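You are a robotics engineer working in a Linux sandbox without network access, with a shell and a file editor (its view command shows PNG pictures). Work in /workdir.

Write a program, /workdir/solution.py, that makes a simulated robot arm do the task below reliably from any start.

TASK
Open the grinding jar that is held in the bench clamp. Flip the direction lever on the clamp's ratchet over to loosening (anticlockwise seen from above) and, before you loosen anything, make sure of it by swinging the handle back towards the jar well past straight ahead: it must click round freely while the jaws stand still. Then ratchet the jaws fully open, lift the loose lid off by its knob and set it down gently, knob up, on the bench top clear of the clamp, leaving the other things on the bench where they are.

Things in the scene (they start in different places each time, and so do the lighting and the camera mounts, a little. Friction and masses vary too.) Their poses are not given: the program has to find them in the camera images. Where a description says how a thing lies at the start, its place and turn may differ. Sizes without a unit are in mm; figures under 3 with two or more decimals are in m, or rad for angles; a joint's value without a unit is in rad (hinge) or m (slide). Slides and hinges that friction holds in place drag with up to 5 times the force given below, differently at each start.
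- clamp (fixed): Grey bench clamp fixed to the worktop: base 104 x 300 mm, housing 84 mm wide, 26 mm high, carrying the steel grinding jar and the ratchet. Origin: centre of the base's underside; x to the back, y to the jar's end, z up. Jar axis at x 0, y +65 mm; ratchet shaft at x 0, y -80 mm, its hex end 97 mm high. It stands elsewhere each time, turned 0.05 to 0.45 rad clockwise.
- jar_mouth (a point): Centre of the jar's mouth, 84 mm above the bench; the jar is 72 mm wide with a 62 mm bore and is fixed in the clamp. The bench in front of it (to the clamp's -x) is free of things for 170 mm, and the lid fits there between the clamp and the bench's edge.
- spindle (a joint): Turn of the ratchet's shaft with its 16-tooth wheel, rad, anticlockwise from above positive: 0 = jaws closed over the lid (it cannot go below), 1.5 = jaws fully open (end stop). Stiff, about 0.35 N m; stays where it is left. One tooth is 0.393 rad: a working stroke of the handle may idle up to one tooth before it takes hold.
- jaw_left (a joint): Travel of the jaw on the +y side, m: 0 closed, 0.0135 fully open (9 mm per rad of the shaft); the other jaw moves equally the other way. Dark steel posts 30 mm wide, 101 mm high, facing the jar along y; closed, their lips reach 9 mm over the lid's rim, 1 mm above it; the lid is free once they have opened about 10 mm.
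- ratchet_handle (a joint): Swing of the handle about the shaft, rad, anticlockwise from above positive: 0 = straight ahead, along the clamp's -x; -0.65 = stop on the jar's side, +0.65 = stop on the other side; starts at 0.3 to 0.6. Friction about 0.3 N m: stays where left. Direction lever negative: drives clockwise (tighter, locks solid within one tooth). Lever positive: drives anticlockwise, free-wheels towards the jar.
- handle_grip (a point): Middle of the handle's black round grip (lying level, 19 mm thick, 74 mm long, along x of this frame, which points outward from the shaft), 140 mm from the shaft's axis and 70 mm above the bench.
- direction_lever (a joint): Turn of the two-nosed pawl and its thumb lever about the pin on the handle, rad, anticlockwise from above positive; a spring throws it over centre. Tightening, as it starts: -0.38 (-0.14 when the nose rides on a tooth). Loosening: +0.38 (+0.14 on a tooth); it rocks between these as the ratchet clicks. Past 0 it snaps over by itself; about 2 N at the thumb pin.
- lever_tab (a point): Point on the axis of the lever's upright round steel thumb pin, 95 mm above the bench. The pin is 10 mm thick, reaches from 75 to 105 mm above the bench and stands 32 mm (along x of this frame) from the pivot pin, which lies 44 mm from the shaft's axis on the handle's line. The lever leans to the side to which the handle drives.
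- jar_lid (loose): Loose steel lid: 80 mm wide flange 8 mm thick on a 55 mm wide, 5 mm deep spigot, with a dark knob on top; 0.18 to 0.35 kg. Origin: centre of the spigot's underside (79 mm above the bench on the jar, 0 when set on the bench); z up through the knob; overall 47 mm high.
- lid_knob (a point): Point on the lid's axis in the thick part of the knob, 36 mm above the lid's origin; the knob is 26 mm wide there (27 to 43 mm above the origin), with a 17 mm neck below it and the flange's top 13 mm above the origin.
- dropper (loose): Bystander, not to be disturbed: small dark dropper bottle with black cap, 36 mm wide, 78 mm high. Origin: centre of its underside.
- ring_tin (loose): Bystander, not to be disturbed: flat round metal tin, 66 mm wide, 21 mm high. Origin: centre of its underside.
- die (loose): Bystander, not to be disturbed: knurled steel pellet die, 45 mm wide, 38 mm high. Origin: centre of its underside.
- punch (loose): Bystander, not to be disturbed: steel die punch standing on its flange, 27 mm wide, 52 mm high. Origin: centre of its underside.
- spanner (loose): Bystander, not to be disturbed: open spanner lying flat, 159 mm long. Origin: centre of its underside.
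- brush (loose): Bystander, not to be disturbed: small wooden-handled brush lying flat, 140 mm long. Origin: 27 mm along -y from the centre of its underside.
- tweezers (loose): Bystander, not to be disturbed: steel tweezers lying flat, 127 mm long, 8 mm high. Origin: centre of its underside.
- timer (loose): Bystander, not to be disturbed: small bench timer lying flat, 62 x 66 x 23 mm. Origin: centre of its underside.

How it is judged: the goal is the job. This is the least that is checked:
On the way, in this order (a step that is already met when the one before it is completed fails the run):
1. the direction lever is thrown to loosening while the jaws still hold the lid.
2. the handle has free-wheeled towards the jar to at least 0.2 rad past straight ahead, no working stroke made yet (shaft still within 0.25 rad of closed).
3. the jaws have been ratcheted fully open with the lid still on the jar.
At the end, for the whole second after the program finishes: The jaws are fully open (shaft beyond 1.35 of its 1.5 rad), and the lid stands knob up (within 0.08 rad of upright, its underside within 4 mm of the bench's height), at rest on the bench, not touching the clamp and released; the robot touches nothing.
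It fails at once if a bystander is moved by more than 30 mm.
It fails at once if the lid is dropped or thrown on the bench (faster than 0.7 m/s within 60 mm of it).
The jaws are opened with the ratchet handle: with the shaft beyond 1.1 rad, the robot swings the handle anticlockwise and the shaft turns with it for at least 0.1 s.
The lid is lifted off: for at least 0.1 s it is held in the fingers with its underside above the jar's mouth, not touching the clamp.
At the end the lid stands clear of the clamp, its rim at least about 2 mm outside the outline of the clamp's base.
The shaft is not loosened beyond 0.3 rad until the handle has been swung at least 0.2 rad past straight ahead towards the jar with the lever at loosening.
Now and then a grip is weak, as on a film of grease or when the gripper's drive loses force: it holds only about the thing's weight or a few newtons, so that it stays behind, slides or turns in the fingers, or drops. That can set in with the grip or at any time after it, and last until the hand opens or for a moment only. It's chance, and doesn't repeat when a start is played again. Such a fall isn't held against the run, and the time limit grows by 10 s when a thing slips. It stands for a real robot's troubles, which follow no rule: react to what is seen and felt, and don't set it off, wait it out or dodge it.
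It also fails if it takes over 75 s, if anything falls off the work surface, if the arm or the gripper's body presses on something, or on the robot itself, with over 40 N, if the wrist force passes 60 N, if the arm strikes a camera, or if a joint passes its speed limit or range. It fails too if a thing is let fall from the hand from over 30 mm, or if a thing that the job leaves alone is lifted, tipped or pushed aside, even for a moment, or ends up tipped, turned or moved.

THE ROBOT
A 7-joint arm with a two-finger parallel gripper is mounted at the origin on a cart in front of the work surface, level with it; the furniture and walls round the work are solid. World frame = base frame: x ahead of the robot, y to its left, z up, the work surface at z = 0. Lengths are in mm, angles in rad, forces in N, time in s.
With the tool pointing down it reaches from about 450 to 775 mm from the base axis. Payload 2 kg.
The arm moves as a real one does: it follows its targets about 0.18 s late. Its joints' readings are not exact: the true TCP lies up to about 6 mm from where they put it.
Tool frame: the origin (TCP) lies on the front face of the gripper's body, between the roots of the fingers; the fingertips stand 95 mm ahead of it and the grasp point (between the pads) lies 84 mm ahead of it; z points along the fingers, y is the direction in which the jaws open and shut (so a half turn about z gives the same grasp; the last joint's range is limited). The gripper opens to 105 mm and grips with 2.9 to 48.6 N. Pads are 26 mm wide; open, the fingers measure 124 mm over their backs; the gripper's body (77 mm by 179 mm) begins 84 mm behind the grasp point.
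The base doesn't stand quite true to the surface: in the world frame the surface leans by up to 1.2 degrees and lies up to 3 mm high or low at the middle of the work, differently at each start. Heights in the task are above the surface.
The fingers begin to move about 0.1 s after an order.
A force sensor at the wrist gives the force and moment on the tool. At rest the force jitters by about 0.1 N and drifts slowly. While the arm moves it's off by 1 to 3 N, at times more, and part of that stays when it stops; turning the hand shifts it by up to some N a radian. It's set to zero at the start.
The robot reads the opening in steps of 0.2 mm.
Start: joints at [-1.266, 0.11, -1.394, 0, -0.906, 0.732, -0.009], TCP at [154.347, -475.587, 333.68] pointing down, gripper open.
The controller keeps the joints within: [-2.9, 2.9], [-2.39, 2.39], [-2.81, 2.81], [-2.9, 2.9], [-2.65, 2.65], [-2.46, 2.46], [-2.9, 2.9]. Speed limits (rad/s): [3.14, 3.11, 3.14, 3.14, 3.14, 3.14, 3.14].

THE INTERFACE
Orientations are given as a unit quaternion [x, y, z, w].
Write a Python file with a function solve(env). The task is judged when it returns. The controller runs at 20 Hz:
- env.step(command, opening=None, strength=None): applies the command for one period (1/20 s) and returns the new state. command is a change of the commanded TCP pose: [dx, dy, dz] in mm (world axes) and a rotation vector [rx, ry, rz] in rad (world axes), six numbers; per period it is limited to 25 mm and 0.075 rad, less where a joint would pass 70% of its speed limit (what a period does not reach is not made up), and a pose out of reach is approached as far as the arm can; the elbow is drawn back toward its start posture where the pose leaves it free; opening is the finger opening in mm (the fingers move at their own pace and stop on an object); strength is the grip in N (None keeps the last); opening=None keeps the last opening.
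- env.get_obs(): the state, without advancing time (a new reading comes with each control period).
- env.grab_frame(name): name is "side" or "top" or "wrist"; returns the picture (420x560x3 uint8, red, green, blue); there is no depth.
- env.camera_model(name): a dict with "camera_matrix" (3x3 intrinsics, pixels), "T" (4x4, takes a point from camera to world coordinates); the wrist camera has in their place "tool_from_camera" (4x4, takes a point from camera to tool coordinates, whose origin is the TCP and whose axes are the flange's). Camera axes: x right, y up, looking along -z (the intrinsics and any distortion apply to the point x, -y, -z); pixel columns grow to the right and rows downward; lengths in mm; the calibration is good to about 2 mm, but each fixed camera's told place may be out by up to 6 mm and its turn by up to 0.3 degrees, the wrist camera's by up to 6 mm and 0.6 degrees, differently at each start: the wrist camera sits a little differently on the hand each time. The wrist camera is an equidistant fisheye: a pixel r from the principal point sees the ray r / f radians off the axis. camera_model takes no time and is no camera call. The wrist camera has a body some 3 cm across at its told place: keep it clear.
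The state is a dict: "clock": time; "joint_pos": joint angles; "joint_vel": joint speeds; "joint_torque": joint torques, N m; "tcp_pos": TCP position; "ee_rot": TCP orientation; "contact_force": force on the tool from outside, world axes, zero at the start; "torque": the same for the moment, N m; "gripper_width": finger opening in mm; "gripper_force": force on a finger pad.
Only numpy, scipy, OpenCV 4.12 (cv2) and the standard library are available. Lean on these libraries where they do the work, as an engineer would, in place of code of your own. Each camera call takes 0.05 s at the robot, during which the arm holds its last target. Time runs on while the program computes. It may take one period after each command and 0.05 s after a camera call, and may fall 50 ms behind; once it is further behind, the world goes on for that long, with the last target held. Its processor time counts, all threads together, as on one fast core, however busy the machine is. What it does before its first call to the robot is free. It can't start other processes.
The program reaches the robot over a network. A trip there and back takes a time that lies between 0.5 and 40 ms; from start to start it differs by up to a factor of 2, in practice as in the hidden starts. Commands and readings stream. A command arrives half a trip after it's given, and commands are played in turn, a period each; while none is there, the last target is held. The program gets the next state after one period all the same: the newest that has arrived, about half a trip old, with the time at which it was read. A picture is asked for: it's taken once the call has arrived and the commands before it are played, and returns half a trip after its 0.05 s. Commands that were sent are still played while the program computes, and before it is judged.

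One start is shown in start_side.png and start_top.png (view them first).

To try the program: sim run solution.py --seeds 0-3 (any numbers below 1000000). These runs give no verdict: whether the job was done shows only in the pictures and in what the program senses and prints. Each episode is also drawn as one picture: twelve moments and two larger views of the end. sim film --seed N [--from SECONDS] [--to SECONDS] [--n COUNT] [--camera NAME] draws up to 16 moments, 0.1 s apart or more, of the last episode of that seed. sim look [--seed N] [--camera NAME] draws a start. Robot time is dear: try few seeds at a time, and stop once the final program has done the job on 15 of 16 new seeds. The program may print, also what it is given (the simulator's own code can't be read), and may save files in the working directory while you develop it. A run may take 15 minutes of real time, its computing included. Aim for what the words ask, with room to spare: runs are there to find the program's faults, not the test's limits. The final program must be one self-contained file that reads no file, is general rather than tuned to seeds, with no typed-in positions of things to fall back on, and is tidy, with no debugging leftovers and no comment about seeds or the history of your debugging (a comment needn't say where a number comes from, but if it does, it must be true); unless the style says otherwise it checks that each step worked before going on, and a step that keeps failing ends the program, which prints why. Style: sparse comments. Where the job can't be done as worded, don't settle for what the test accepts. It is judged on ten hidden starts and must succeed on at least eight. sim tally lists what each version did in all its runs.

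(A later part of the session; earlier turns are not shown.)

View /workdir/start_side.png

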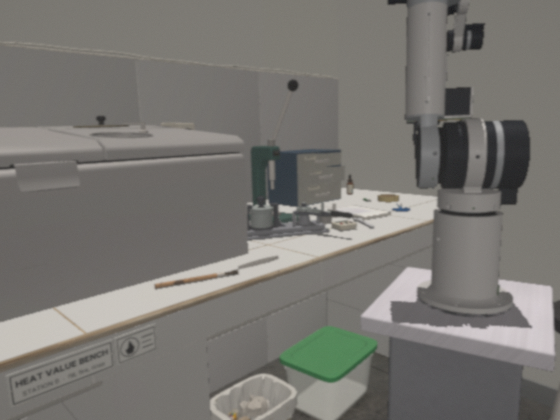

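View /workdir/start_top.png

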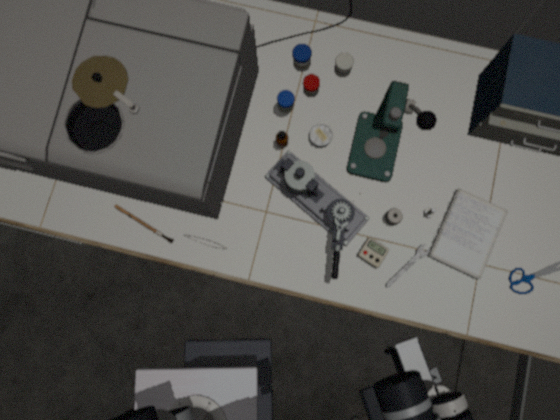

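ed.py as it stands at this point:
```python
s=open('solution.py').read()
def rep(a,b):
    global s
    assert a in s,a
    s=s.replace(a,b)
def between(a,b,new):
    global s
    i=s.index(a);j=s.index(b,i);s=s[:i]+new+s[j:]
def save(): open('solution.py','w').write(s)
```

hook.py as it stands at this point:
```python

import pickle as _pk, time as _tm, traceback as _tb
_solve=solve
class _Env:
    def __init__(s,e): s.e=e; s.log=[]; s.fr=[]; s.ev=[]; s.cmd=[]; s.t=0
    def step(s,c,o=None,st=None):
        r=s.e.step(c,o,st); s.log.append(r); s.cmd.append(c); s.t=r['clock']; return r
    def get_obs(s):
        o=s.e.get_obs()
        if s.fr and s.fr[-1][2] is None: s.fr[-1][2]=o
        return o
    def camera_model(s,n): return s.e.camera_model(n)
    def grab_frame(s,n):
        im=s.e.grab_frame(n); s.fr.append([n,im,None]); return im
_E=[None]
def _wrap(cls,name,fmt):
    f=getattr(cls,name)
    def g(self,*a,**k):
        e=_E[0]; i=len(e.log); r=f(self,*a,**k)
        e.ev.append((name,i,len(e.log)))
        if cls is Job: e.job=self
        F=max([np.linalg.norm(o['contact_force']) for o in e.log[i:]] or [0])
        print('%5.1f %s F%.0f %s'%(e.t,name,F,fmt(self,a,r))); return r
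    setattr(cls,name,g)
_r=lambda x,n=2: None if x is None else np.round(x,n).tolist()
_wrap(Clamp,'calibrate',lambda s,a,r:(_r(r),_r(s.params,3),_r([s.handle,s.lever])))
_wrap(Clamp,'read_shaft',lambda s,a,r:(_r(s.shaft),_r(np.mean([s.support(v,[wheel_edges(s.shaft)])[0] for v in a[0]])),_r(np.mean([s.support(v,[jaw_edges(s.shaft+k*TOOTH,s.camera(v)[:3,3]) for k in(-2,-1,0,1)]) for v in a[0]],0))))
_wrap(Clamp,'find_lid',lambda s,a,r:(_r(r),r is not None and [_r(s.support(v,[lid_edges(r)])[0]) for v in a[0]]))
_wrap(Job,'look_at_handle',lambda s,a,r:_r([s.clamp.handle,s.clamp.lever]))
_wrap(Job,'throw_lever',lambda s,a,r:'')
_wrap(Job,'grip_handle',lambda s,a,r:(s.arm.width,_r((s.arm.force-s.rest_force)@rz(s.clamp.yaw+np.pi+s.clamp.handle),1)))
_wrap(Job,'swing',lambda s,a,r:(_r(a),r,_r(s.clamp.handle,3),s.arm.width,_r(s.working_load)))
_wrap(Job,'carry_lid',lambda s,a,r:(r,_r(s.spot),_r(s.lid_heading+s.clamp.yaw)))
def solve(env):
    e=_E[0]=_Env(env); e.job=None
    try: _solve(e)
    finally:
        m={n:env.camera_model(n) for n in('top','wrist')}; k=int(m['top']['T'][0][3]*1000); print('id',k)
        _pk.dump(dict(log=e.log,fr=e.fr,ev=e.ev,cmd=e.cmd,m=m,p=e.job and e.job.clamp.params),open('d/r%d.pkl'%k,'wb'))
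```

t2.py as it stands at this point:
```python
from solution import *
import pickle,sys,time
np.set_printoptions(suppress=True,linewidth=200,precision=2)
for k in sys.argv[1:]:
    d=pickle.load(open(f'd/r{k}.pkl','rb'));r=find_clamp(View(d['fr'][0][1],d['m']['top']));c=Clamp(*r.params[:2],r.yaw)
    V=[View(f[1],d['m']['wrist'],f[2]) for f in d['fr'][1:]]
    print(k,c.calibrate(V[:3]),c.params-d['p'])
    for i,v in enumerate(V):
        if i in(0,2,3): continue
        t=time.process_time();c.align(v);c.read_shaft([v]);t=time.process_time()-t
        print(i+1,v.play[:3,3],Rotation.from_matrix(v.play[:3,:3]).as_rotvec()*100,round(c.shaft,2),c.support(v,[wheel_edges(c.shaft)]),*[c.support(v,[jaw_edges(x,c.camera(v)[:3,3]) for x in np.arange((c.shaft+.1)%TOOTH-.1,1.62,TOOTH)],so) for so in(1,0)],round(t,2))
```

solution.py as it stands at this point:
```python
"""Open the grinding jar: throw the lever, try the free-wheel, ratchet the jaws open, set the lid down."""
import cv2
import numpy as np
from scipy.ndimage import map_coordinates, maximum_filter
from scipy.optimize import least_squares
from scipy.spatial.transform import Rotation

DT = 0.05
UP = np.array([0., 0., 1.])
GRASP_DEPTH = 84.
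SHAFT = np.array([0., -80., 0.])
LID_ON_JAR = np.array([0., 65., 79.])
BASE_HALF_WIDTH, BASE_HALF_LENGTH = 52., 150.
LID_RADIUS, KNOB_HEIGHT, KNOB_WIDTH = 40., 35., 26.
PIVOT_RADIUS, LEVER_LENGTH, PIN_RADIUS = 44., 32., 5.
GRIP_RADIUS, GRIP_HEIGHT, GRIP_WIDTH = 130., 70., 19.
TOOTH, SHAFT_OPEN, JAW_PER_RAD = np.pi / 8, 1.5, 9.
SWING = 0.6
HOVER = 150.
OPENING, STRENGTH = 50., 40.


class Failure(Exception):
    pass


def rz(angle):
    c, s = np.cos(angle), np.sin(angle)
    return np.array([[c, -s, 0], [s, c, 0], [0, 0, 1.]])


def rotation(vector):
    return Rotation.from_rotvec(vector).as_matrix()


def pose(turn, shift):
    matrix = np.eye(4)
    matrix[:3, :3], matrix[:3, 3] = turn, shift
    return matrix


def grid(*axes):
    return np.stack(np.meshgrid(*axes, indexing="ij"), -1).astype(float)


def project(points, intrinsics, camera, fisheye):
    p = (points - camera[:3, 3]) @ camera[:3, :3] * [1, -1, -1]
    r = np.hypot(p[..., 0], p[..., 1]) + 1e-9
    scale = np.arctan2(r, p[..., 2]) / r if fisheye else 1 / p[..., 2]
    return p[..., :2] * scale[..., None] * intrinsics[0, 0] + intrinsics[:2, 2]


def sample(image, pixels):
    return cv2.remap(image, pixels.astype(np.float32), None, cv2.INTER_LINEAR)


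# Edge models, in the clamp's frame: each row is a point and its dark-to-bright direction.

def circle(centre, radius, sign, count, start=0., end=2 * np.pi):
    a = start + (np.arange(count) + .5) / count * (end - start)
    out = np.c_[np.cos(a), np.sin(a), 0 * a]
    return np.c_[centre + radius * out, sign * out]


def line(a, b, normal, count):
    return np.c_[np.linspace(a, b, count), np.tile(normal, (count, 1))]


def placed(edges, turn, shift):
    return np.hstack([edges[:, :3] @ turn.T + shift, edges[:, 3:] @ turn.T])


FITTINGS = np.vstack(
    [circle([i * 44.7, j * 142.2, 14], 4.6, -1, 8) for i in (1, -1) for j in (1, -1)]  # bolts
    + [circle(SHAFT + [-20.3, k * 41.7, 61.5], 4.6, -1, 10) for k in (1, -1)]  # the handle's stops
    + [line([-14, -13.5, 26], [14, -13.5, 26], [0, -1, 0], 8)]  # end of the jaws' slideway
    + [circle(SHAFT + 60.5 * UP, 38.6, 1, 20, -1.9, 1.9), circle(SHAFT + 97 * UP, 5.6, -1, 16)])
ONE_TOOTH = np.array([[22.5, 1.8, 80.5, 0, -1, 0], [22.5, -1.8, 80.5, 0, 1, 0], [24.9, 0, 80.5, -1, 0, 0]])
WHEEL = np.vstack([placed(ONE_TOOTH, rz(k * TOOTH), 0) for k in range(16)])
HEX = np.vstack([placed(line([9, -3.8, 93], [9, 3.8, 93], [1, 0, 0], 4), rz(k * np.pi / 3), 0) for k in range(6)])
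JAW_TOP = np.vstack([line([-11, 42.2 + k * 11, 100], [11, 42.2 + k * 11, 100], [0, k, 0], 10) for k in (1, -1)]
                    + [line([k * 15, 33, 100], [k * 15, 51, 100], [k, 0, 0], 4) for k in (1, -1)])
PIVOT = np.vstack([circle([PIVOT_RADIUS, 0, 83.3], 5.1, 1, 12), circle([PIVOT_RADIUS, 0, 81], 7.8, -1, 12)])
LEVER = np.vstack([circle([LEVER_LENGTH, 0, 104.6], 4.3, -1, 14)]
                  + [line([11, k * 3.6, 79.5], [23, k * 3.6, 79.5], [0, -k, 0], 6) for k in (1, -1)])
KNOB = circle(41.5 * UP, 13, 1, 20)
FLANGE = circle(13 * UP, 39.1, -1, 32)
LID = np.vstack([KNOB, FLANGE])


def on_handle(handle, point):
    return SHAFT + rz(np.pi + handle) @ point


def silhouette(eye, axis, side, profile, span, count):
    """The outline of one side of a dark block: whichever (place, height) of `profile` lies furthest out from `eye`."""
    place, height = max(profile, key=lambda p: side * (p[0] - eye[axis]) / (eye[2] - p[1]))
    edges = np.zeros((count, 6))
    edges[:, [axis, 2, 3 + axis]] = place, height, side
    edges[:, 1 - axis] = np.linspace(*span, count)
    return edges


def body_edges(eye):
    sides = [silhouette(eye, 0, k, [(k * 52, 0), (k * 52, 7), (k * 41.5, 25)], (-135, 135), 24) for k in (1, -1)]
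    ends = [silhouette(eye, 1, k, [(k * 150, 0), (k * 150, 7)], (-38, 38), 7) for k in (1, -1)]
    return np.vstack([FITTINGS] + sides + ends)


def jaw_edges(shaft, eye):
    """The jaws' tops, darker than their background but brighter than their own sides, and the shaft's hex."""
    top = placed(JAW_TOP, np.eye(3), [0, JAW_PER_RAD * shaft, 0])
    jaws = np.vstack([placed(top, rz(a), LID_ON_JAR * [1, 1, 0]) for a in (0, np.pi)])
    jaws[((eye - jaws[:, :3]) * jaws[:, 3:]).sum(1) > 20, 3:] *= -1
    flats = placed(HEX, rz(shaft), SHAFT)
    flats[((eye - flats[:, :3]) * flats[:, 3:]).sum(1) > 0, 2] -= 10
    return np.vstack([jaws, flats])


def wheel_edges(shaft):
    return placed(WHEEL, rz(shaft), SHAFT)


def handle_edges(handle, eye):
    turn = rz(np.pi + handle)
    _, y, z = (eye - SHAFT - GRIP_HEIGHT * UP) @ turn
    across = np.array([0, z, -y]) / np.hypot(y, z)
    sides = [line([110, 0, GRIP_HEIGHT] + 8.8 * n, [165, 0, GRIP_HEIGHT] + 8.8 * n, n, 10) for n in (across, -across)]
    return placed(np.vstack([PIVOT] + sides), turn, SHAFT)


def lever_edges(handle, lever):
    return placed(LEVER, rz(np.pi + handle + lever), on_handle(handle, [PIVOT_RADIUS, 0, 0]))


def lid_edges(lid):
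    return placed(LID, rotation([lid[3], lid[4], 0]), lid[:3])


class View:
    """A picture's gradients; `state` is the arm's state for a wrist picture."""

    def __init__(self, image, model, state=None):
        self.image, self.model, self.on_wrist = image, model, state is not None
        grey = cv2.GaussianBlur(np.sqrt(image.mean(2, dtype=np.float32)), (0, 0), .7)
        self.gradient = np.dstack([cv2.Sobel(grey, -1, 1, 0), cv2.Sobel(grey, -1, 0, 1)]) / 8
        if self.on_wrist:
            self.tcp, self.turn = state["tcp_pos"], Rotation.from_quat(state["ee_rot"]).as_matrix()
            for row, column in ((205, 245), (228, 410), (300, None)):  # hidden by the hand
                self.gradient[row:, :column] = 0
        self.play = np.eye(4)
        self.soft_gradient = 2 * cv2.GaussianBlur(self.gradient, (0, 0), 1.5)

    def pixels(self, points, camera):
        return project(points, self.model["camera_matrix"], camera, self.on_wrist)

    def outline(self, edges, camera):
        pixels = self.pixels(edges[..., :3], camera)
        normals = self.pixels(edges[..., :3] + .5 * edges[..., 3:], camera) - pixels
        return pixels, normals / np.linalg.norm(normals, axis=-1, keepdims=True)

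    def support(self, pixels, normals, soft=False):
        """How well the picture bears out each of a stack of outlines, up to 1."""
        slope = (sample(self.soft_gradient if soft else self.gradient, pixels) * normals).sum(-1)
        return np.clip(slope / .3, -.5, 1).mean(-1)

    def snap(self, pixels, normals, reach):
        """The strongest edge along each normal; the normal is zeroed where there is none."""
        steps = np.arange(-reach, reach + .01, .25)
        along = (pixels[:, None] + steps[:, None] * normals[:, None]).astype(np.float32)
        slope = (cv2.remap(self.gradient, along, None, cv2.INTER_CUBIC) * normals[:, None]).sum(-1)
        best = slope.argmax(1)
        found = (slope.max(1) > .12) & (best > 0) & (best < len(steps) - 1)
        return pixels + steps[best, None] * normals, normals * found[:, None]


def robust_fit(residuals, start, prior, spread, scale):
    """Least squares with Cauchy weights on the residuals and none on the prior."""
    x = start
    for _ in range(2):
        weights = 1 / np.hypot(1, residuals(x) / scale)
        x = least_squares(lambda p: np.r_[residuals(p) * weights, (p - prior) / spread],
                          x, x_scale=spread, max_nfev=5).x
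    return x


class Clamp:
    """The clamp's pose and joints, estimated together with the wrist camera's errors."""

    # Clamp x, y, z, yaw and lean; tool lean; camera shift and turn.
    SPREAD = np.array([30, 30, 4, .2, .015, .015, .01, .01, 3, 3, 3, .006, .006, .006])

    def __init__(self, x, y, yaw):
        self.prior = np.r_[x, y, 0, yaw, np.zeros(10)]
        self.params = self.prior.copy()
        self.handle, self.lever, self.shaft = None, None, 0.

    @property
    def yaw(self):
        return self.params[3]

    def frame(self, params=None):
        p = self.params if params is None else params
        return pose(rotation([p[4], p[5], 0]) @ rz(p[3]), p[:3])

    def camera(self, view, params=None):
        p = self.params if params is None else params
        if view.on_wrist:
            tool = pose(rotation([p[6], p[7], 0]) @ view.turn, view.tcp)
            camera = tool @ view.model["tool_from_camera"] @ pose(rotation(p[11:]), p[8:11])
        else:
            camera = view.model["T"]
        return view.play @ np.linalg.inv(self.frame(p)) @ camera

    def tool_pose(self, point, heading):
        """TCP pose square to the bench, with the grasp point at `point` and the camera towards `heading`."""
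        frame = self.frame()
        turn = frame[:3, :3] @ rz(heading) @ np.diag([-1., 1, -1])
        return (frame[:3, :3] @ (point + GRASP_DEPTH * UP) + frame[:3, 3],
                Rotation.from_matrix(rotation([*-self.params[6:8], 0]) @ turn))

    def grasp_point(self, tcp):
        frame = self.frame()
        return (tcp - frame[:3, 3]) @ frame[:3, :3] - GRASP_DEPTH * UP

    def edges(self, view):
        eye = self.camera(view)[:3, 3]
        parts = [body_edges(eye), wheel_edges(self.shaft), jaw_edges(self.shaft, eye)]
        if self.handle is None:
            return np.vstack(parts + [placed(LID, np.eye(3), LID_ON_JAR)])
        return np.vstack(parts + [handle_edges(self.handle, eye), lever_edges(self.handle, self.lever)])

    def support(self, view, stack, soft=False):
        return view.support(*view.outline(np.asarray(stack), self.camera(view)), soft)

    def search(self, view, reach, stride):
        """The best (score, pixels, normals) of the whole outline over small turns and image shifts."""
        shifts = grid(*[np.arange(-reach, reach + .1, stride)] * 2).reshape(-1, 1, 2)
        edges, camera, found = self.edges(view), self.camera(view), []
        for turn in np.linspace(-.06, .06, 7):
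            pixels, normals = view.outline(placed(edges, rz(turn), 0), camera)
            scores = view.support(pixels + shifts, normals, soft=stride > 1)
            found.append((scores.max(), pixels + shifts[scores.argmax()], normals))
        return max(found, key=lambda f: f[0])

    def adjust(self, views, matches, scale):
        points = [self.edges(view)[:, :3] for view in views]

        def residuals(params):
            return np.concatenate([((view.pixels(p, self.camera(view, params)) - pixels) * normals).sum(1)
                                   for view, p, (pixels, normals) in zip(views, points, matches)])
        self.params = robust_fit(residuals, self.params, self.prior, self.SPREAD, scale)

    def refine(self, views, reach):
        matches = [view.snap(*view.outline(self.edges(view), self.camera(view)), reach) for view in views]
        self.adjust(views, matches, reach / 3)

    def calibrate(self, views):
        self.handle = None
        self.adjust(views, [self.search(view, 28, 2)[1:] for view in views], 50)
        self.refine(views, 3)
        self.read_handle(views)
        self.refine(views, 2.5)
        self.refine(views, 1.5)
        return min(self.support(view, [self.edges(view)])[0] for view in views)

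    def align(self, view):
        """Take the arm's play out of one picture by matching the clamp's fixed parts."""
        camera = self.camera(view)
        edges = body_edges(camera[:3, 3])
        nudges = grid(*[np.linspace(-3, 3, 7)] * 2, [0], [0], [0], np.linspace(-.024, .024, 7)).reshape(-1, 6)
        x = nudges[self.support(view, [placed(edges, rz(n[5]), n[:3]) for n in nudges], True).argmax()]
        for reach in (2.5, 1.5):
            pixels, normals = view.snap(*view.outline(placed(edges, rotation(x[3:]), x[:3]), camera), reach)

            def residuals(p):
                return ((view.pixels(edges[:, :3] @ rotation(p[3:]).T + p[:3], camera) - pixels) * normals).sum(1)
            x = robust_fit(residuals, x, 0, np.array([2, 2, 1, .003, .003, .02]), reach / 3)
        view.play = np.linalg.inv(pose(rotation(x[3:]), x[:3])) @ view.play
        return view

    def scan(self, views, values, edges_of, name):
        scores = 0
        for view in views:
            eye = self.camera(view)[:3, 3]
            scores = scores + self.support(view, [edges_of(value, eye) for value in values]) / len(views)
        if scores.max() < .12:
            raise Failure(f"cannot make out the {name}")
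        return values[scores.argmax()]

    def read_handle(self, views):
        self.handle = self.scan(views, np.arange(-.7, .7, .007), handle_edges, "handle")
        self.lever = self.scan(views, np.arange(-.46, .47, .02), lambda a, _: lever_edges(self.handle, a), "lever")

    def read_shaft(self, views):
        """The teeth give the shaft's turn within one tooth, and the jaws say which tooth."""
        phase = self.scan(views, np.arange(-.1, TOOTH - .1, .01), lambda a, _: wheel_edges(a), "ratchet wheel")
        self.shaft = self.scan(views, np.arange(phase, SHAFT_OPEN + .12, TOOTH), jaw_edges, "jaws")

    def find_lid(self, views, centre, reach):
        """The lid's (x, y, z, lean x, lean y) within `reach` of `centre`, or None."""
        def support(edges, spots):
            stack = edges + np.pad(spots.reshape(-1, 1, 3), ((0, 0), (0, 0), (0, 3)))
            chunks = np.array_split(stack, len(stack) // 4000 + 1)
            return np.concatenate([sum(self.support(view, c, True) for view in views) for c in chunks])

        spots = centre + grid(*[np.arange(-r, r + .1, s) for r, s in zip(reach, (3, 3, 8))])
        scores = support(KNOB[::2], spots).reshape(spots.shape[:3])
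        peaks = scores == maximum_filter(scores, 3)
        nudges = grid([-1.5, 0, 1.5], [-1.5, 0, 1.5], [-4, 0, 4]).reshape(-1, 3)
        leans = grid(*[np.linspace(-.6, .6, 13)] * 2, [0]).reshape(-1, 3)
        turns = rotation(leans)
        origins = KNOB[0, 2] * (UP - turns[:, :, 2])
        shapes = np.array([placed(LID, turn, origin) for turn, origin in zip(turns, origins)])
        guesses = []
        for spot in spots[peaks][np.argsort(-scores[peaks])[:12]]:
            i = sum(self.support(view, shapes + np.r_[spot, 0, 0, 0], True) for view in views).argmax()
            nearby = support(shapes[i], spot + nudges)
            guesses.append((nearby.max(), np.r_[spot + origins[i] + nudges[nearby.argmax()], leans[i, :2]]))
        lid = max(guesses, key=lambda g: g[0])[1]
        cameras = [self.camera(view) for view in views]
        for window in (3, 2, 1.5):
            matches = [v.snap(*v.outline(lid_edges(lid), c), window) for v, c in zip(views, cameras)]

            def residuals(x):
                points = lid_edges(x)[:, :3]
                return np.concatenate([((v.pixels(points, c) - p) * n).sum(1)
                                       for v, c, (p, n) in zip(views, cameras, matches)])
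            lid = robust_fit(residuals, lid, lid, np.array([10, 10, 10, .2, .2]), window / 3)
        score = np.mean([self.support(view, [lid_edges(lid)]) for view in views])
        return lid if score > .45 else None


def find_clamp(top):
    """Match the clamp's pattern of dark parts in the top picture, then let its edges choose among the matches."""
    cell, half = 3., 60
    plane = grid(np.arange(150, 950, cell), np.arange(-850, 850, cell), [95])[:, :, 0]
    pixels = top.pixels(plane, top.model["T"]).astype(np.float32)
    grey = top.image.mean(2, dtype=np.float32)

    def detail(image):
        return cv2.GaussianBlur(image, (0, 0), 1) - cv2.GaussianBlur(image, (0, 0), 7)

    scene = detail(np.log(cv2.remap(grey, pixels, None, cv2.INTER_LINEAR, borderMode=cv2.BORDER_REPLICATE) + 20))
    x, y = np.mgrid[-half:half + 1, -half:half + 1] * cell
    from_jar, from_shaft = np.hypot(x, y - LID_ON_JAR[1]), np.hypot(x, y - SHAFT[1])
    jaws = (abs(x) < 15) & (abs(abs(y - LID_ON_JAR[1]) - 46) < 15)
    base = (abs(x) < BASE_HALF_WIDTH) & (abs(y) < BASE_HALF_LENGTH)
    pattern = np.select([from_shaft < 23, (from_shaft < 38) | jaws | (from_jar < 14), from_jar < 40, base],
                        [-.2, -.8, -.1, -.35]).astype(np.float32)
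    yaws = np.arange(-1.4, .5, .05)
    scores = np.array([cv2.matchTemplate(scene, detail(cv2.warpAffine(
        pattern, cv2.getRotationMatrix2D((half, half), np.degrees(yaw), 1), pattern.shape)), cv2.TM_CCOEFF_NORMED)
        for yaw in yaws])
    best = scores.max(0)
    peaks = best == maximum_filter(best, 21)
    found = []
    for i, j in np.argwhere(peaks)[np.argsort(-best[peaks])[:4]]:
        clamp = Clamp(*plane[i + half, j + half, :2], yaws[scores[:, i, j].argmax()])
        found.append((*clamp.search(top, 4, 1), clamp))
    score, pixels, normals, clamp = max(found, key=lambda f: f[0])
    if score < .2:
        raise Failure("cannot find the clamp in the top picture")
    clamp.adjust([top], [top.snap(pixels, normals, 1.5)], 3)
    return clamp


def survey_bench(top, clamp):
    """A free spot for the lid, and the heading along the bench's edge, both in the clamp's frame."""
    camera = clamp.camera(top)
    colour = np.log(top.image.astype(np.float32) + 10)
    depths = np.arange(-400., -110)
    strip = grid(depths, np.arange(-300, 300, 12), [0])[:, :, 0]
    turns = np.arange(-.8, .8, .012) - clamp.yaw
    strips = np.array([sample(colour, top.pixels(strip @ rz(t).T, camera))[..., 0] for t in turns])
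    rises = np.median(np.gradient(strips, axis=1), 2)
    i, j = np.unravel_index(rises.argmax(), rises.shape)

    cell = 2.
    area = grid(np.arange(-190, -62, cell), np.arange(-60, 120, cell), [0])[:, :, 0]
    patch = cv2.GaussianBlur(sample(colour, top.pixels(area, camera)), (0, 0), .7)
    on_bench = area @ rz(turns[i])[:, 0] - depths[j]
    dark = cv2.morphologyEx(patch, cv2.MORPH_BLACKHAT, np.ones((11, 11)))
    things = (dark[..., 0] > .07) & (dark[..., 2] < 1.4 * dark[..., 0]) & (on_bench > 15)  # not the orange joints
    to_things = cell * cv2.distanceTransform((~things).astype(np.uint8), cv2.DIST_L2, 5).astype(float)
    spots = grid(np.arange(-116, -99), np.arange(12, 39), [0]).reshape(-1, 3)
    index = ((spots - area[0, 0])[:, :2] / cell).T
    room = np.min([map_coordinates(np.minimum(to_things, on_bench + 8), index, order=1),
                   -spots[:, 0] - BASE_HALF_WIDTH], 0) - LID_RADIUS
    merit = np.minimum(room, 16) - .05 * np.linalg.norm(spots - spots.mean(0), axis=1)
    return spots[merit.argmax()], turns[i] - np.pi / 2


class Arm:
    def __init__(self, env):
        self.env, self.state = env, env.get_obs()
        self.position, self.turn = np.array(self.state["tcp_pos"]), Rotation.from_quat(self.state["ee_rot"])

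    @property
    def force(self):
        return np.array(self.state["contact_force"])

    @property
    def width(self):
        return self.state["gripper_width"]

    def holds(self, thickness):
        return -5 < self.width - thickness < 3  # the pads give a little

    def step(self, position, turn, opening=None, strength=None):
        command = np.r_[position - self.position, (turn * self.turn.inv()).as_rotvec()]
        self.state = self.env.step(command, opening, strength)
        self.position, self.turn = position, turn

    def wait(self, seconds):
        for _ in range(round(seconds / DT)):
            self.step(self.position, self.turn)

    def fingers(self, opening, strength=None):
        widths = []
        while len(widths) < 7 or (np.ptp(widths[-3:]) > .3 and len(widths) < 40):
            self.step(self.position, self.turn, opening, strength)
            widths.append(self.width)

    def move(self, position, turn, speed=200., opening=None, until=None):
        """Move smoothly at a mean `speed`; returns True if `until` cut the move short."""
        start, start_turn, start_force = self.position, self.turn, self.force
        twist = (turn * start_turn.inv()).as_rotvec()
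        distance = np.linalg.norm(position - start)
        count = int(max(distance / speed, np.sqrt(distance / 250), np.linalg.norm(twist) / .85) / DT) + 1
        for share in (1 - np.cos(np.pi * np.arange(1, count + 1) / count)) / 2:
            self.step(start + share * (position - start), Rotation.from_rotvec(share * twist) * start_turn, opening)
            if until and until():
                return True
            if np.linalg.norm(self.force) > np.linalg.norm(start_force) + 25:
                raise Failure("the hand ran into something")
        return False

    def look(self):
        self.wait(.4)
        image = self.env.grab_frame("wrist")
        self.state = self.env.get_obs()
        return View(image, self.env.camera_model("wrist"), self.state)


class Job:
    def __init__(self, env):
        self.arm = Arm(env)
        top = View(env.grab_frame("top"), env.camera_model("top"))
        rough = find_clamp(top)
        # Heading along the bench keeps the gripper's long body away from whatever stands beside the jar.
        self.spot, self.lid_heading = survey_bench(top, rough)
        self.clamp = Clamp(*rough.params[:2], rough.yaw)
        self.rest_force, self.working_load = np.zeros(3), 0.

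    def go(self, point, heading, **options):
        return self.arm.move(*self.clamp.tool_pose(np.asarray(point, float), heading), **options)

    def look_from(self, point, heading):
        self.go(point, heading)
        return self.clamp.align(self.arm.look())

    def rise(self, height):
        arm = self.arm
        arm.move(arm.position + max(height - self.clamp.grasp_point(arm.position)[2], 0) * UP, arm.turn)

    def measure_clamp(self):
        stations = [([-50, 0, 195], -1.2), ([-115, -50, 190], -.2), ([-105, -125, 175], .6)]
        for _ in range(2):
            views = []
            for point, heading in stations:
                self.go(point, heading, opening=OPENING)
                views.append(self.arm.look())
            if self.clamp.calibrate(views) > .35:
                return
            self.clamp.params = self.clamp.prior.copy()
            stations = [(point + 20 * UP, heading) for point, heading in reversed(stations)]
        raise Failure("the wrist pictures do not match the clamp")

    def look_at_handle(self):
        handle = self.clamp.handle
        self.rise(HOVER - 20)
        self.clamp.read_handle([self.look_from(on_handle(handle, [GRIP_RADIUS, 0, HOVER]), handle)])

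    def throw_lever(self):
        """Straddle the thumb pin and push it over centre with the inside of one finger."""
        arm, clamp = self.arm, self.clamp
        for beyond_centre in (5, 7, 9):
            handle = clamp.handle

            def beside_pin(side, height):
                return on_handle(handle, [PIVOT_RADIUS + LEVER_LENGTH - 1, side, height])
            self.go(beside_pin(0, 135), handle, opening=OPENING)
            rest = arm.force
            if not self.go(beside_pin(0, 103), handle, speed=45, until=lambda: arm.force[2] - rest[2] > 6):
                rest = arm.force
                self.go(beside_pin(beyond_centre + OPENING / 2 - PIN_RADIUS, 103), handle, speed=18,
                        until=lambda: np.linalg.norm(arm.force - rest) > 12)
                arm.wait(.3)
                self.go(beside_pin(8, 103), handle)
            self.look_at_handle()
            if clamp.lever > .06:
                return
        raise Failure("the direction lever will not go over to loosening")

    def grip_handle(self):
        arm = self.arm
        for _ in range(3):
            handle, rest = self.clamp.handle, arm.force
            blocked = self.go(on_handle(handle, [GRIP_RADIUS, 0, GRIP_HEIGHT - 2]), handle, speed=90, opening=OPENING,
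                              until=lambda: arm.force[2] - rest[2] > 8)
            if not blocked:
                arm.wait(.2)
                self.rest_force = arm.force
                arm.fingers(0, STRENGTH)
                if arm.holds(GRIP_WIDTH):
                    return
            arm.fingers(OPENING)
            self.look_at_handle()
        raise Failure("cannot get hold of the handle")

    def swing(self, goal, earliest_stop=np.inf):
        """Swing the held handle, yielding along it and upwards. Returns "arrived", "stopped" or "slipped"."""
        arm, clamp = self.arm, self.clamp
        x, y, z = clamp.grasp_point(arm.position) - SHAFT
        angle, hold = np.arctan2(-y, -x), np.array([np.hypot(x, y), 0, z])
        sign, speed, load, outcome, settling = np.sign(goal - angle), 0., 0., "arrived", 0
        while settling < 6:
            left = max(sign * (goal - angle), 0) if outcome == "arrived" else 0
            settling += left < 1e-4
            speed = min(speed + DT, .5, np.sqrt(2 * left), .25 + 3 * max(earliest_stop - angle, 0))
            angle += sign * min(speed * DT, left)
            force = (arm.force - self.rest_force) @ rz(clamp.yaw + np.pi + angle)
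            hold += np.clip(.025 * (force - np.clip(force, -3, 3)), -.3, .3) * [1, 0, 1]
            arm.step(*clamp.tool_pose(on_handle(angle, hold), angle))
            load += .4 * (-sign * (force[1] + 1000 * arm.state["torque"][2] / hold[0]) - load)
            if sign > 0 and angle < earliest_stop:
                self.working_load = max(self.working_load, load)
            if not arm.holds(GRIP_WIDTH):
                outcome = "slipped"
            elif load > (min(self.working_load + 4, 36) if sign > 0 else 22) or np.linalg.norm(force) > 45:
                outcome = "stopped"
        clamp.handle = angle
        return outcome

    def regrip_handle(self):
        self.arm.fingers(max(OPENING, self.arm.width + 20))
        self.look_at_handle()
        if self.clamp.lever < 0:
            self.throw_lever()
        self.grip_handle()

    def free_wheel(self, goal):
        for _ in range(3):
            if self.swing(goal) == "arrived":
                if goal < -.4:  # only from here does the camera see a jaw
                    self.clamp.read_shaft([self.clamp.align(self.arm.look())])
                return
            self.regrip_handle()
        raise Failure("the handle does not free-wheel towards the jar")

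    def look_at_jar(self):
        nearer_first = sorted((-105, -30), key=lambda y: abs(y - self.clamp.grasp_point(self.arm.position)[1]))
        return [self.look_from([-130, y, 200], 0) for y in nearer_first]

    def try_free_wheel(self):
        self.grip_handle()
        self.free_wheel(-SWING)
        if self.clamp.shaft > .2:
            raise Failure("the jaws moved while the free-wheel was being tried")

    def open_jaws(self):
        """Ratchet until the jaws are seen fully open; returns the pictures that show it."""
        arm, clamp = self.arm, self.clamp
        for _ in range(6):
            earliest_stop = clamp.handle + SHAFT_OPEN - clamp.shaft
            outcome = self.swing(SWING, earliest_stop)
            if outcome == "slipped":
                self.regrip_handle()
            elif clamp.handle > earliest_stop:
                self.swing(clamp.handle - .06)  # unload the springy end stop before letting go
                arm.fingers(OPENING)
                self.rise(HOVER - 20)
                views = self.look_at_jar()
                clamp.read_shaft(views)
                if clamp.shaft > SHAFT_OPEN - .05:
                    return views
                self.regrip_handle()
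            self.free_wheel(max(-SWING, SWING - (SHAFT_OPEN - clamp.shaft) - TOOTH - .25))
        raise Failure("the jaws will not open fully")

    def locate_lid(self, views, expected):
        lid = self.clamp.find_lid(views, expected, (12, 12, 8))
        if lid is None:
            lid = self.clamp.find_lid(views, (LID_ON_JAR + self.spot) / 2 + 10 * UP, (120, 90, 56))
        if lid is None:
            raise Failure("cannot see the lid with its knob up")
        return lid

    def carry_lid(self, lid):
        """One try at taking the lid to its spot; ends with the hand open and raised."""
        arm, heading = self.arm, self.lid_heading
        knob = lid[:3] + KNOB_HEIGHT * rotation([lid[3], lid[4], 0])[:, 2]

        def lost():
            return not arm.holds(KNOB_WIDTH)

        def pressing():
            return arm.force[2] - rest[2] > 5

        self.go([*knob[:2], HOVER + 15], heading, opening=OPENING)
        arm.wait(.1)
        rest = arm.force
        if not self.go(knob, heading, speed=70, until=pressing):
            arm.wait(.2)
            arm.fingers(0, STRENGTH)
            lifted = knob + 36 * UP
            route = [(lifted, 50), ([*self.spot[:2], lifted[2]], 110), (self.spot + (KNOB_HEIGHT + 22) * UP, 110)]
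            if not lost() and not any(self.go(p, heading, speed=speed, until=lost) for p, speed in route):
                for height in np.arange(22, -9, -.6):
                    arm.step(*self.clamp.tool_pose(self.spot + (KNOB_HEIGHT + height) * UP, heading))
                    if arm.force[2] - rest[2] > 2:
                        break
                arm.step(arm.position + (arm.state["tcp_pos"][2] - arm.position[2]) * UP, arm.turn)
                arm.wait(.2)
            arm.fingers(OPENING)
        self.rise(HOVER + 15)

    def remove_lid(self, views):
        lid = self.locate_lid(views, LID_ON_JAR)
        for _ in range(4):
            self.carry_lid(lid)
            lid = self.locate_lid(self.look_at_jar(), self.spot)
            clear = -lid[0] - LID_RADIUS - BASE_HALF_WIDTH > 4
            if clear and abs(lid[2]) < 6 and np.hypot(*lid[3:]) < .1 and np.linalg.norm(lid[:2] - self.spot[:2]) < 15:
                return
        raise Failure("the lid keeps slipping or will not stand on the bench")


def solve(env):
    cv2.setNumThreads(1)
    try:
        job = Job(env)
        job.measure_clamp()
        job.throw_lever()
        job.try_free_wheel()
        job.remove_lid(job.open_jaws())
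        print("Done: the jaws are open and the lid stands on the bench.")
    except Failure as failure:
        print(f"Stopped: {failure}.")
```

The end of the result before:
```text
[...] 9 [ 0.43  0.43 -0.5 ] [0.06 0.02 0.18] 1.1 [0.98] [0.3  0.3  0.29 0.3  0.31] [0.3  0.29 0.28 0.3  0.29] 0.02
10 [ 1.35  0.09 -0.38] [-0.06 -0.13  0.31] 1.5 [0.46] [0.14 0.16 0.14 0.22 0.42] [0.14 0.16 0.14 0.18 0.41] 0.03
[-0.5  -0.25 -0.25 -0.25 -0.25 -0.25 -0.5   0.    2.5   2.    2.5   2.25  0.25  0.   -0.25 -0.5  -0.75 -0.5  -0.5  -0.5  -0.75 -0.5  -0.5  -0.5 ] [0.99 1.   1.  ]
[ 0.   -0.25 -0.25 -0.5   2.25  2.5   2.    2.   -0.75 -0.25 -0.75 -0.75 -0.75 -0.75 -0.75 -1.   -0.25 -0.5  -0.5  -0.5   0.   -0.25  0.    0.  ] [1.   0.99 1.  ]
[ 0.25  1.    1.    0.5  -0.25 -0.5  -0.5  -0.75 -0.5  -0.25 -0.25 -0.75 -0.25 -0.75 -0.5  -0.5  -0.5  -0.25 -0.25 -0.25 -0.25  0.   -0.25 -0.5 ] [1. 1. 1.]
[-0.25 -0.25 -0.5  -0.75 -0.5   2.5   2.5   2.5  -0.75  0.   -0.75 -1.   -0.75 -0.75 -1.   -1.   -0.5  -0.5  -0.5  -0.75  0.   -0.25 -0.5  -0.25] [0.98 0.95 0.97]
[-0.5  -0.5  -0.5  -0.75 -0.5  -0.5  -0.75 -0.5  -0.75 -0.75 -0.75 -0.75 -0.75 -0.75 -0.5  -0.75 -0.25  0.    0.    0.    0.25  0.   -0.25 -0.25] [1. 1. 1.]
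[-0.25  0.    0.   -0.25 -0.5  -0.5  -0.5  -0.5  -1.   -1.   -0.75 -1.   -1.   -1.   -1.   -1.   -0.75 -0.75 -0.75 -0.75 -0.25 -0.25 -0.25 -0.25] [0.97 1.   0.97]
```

```bash
cd /workdir; python3 - <<'E'
from ed import *
between("HEX = ","JAW_TOP","")
between("    flats = placed","\n\ndef wheel_edges","    return jaws\n")
rep(", and the shaft's hex.",".")
between("        self.shaft = self.scan(","\n    def find_lid",'''        turns = np.arange(phase, SHAFT_OPEN + .12, TOOTH)
        hits = np.zeros(len(turns))
        for view in views:
            camera = self.camera(view)
            hits += [view.hits(*view.outline(jaw_edges(turn, camera[:3, 3]), camera)) for turn in turns]
        self.shaft = turns[hits.argmax()]
''')
rep('''normals * found[:, None]
''','''normals * found[:, None]

    def hits(self, pixels, normals):
        """The share of an outline that lies within a pixel of an edge."""
        snapped, kept = self.snap(pixels, normals, 2)
        return np.mean(kept.any(1) & (np.linalg.norm(snapped - pixels, axis=1) < 1.1))
''')
rep("score = np.mean([self.support(view, [lid_edges(lid)]) for view in views])","score = np.mean([v.hits(*v.outline(lid_edges(lid), c)) for v, c in zip(views, cameras)])")
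save()
h=open('hook.py').read().replace("s.support(v,[jaw_edges(s.shaft+k*TOOTH,s.camera(v)[:3,3]) for k in(-2,-1,0,1)])","[v.hits(*v.outline(jaw_edges(s.shaft+k*TOOTH,s.camera(v)[:3,3]),s.camera(v))) for k in(-2,-1,0,1)]").replace("s.support(v,[lid_edges(r)])[0]","v.hits(*v.outline(lid_edges(r),s.camera(v)))");open('hook.py','w').write(h)
t=open('t2.py').read();i=t.index("*[c.support");t=t[:i]+"np.array([v.hits(*v.outline(jaw_edges(x,c.camera(v)[:3,3]),c.camera(v))) for x in np.arange((c.shaft+.1)%TOOTH-.1,1.62,TOOTH)]))\n";open('t2.py','w').write(t)
E
OMP_NUM_THREADS=1 python3 t2.py 335992 353714 358219; cat solution.py hook.py > dev.py; sim run dev.py --seeds 4;sim run dev.py --seeds 1
```

```text
335992 0.6102501467971592 [ 0.29 -0.62 -0.22  0.    0.   -0.   -0.   -0.    0.55 -0.11  0.08  0.    0.    0.  ]
2 [ 0.38  0.1  -0.26] [ 0.04  0.02 -0.1 ] 0.01 [0.99] [0.88 0.14 0.11 0.05 0.09]
5 [ 0.94  0.25 -0.23] [-0.05 -0.07  0.08] -0.0 [0.47] [0.38 0.07 0.05 0.04 0.04]
6 [ 0.82 -0.06 -0.27] [-0.02 -0.16 -0.01] 0.71 [0.48] [0.04 0.07 0.23 0.05 0.05]
7 [0.72 0.24 0.02] [ 0.01 -0.15  0.12] 1.5 [0.48] [0.02 0.05 0.04 0.09 0.36]
8 [ 0.8   0.17 -0.09] [-0.01 -0.15 -0.02] 1.52 [0.46] [0.02 0.07 0.04 0.09 0.36]
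9 [ 0.75  0.2  -0.08] [-0.   -0.14  0.09] 1.49 [0.48] [0.02 0.05 0.04 0.07 0.21]
10 [ 0.77  0.25 -0.01] [ 0.   -0.13  0.03] 1.49 [0.46] [0.02 0.05 0.04 0.07 0.38]
11 [0.74 0.35 0.02] [ 0.01 -0.09  0.18] 1.49 [0.48] [0.02 0.05 0.04 0.07 0.36]
353714 0.6465064543390976 [ 0.39 -1.08 -0.33 -0.   -0.   -0.   -0.   -0.    0.03 -0.24  0.13  0.   -0.   -0.  ]
2 [ 0.08  0.49 -0.72] [0.05 0.06 0.18] -0.05 [1.] [0.5  0.14 0.09 0.04 0.05]
5 [-1.85  1.33 -0.01] [-0.06 -0.02  0.43] 0.03 [0.41] [0.41 0.07 0.07 0.04 0.04]
358219 0.6591794456363946 [ 0.14 -0.06 -0.51 -0.    0.    0.   -0.   -0.    0.27  0.07  0.3  -0.    0.    0.  ]
2 [ 0.26 -0.07 -0.36] [ 0.1  -0.01  0.15] -0.01 [1.] [0.86 0.16 0.11 0.09 0.07]
5 [ 1.39  0.32 -0.44] [-0.1  -0.07  0.34] -0.0 [0.48] [0.27 0.09 0.05 0.05 0.05]
6 [ 1.34  0.36 -0.46] [-0.1  -0.1   0.38] 0.72 [0.46] [0.04 0.05 0.29 0.07 0.05]
7 [-0.44 -0.86 -0.77] [0.03 0.02 0.26] 1.49 [0.98] [0.14 0.07 0.09 0.12 0.79]
8 [-0.7  -0.55 -0.16] [0.03 0.03 0.13] 1.47 [0.98] [0.14 0.16 0.3  0.8 ]
9 [ 0.39  0.41 -0.42] [0.07 0.05 0.17] 1.1 [0.98] [0.   0.   0.   0.02 0.02]
10 [ 1.3   0.06 -0.35] [-0.07 -0.12  0.29] 1.5 [0.46] [0.02 0.04 0.04 0.07 0.23]
seed 4: ran (17.67 s, 0.74 s of it while the program computed)
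  peaks (forces smoothed over 0.04 s; joint_speed as a share of its limit): {'wrist_N': 26.32, 'joint_speed': 0.47}
  printed:
      6.2 calibrate F0 (0.64, [557.866, -256.411, -2.668, -0.956, 0.013, 0.018, 0.008, -0.007, 1.534, -3.252, 0.643, 0.005, -0.003, 0.003], [0.56, -0.14])
     11.2 look_at_handle F4 [0.56, 0.12]
     11.2 throw_lever F4 
     12.8 grip_handle F6 (17.572, [-0.1, -3.5, 1.2])
     15.9 swing F27 ([-0.6], 'arrived', -0.6, 17.572, 0.0)
     16.3 read_shaft F0 (0.39, 0.54, [0.05, 0.05, 0.09, 0.05])
    Stopped: the jaws moved while the free-wheel was being tried.
    id 353714
seed 4 drawn, picture: /workdir/pics/film_35_4.png
1 run
seed 1: ran (45.82 s, 1.48 s of it while the program computed)
  peaks (forces smoothed over 0.04 s; joint_speed as a share of its limit): {'wrist_N': 22.99, 'joint_speed': 0.48}
  printed:
      6.0 calibrate F0 (0.66, [500.41, -229.226, 1.28, -0.068, 0.005, 0.007, -0.007, -0.021, 4.597, 0.891, -0.673, 0.004, -0.004, 0.003], [0.46, -0.16])
     10.9 look_at_handle F6 [0.47, 0.3]
     10.9 throw_lever F6 
     12.7 grip_handle F18 (17.763, [-1.3, -4.9, 8.8])
     15.5 swing F20 ([-0.6], 'arrived', -0.6, 17.763, 0.0)
     15.9 read_shaft F0 (-0.01, 0.6, [0.07, 0.07, 0.29, 0.09])
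     19.1 swing F23 ([0.6, 0.91], 'arrived', 0.6, 17.763, 12.47)
     22.2 swing F16 ([-0.6], 'arrived', -0.6, 17.572, 12.47)
     22.6 read_shaft F0 (0.7, 0.62, [0.07, 0.07, 0.12, 0.12])
     26.6 swing F16 ([0.6, 0.2], 'arrived', 0.6, 17.763, 12.47)
     27.3 swing F15 ([0.54], 'arrived', 0.54, 17.763, 12.47)
     30.5 read_shaft F0 (1.48, 0.98, [0.12, 0.21, 0.79, 0.14])
     30.5 find_lid F0 (None, False)
     30.5 find_lid F0 ([0.7, 64.19, 82.04, 0.04, -0.04], [0.54, 0.63])
     40.5 carry_lid F18 (None, [-107.0, 12.0, 0.0], -1.82)
     44.0 find_lid F0 (None, False)
     44.0 find_lid F0 (None, False)
    Stopped: cannot see the lid with its knob up.
    id 358219
seed 1 drawn, picture: /workdir/pics/film_36_1.png
1 run
```

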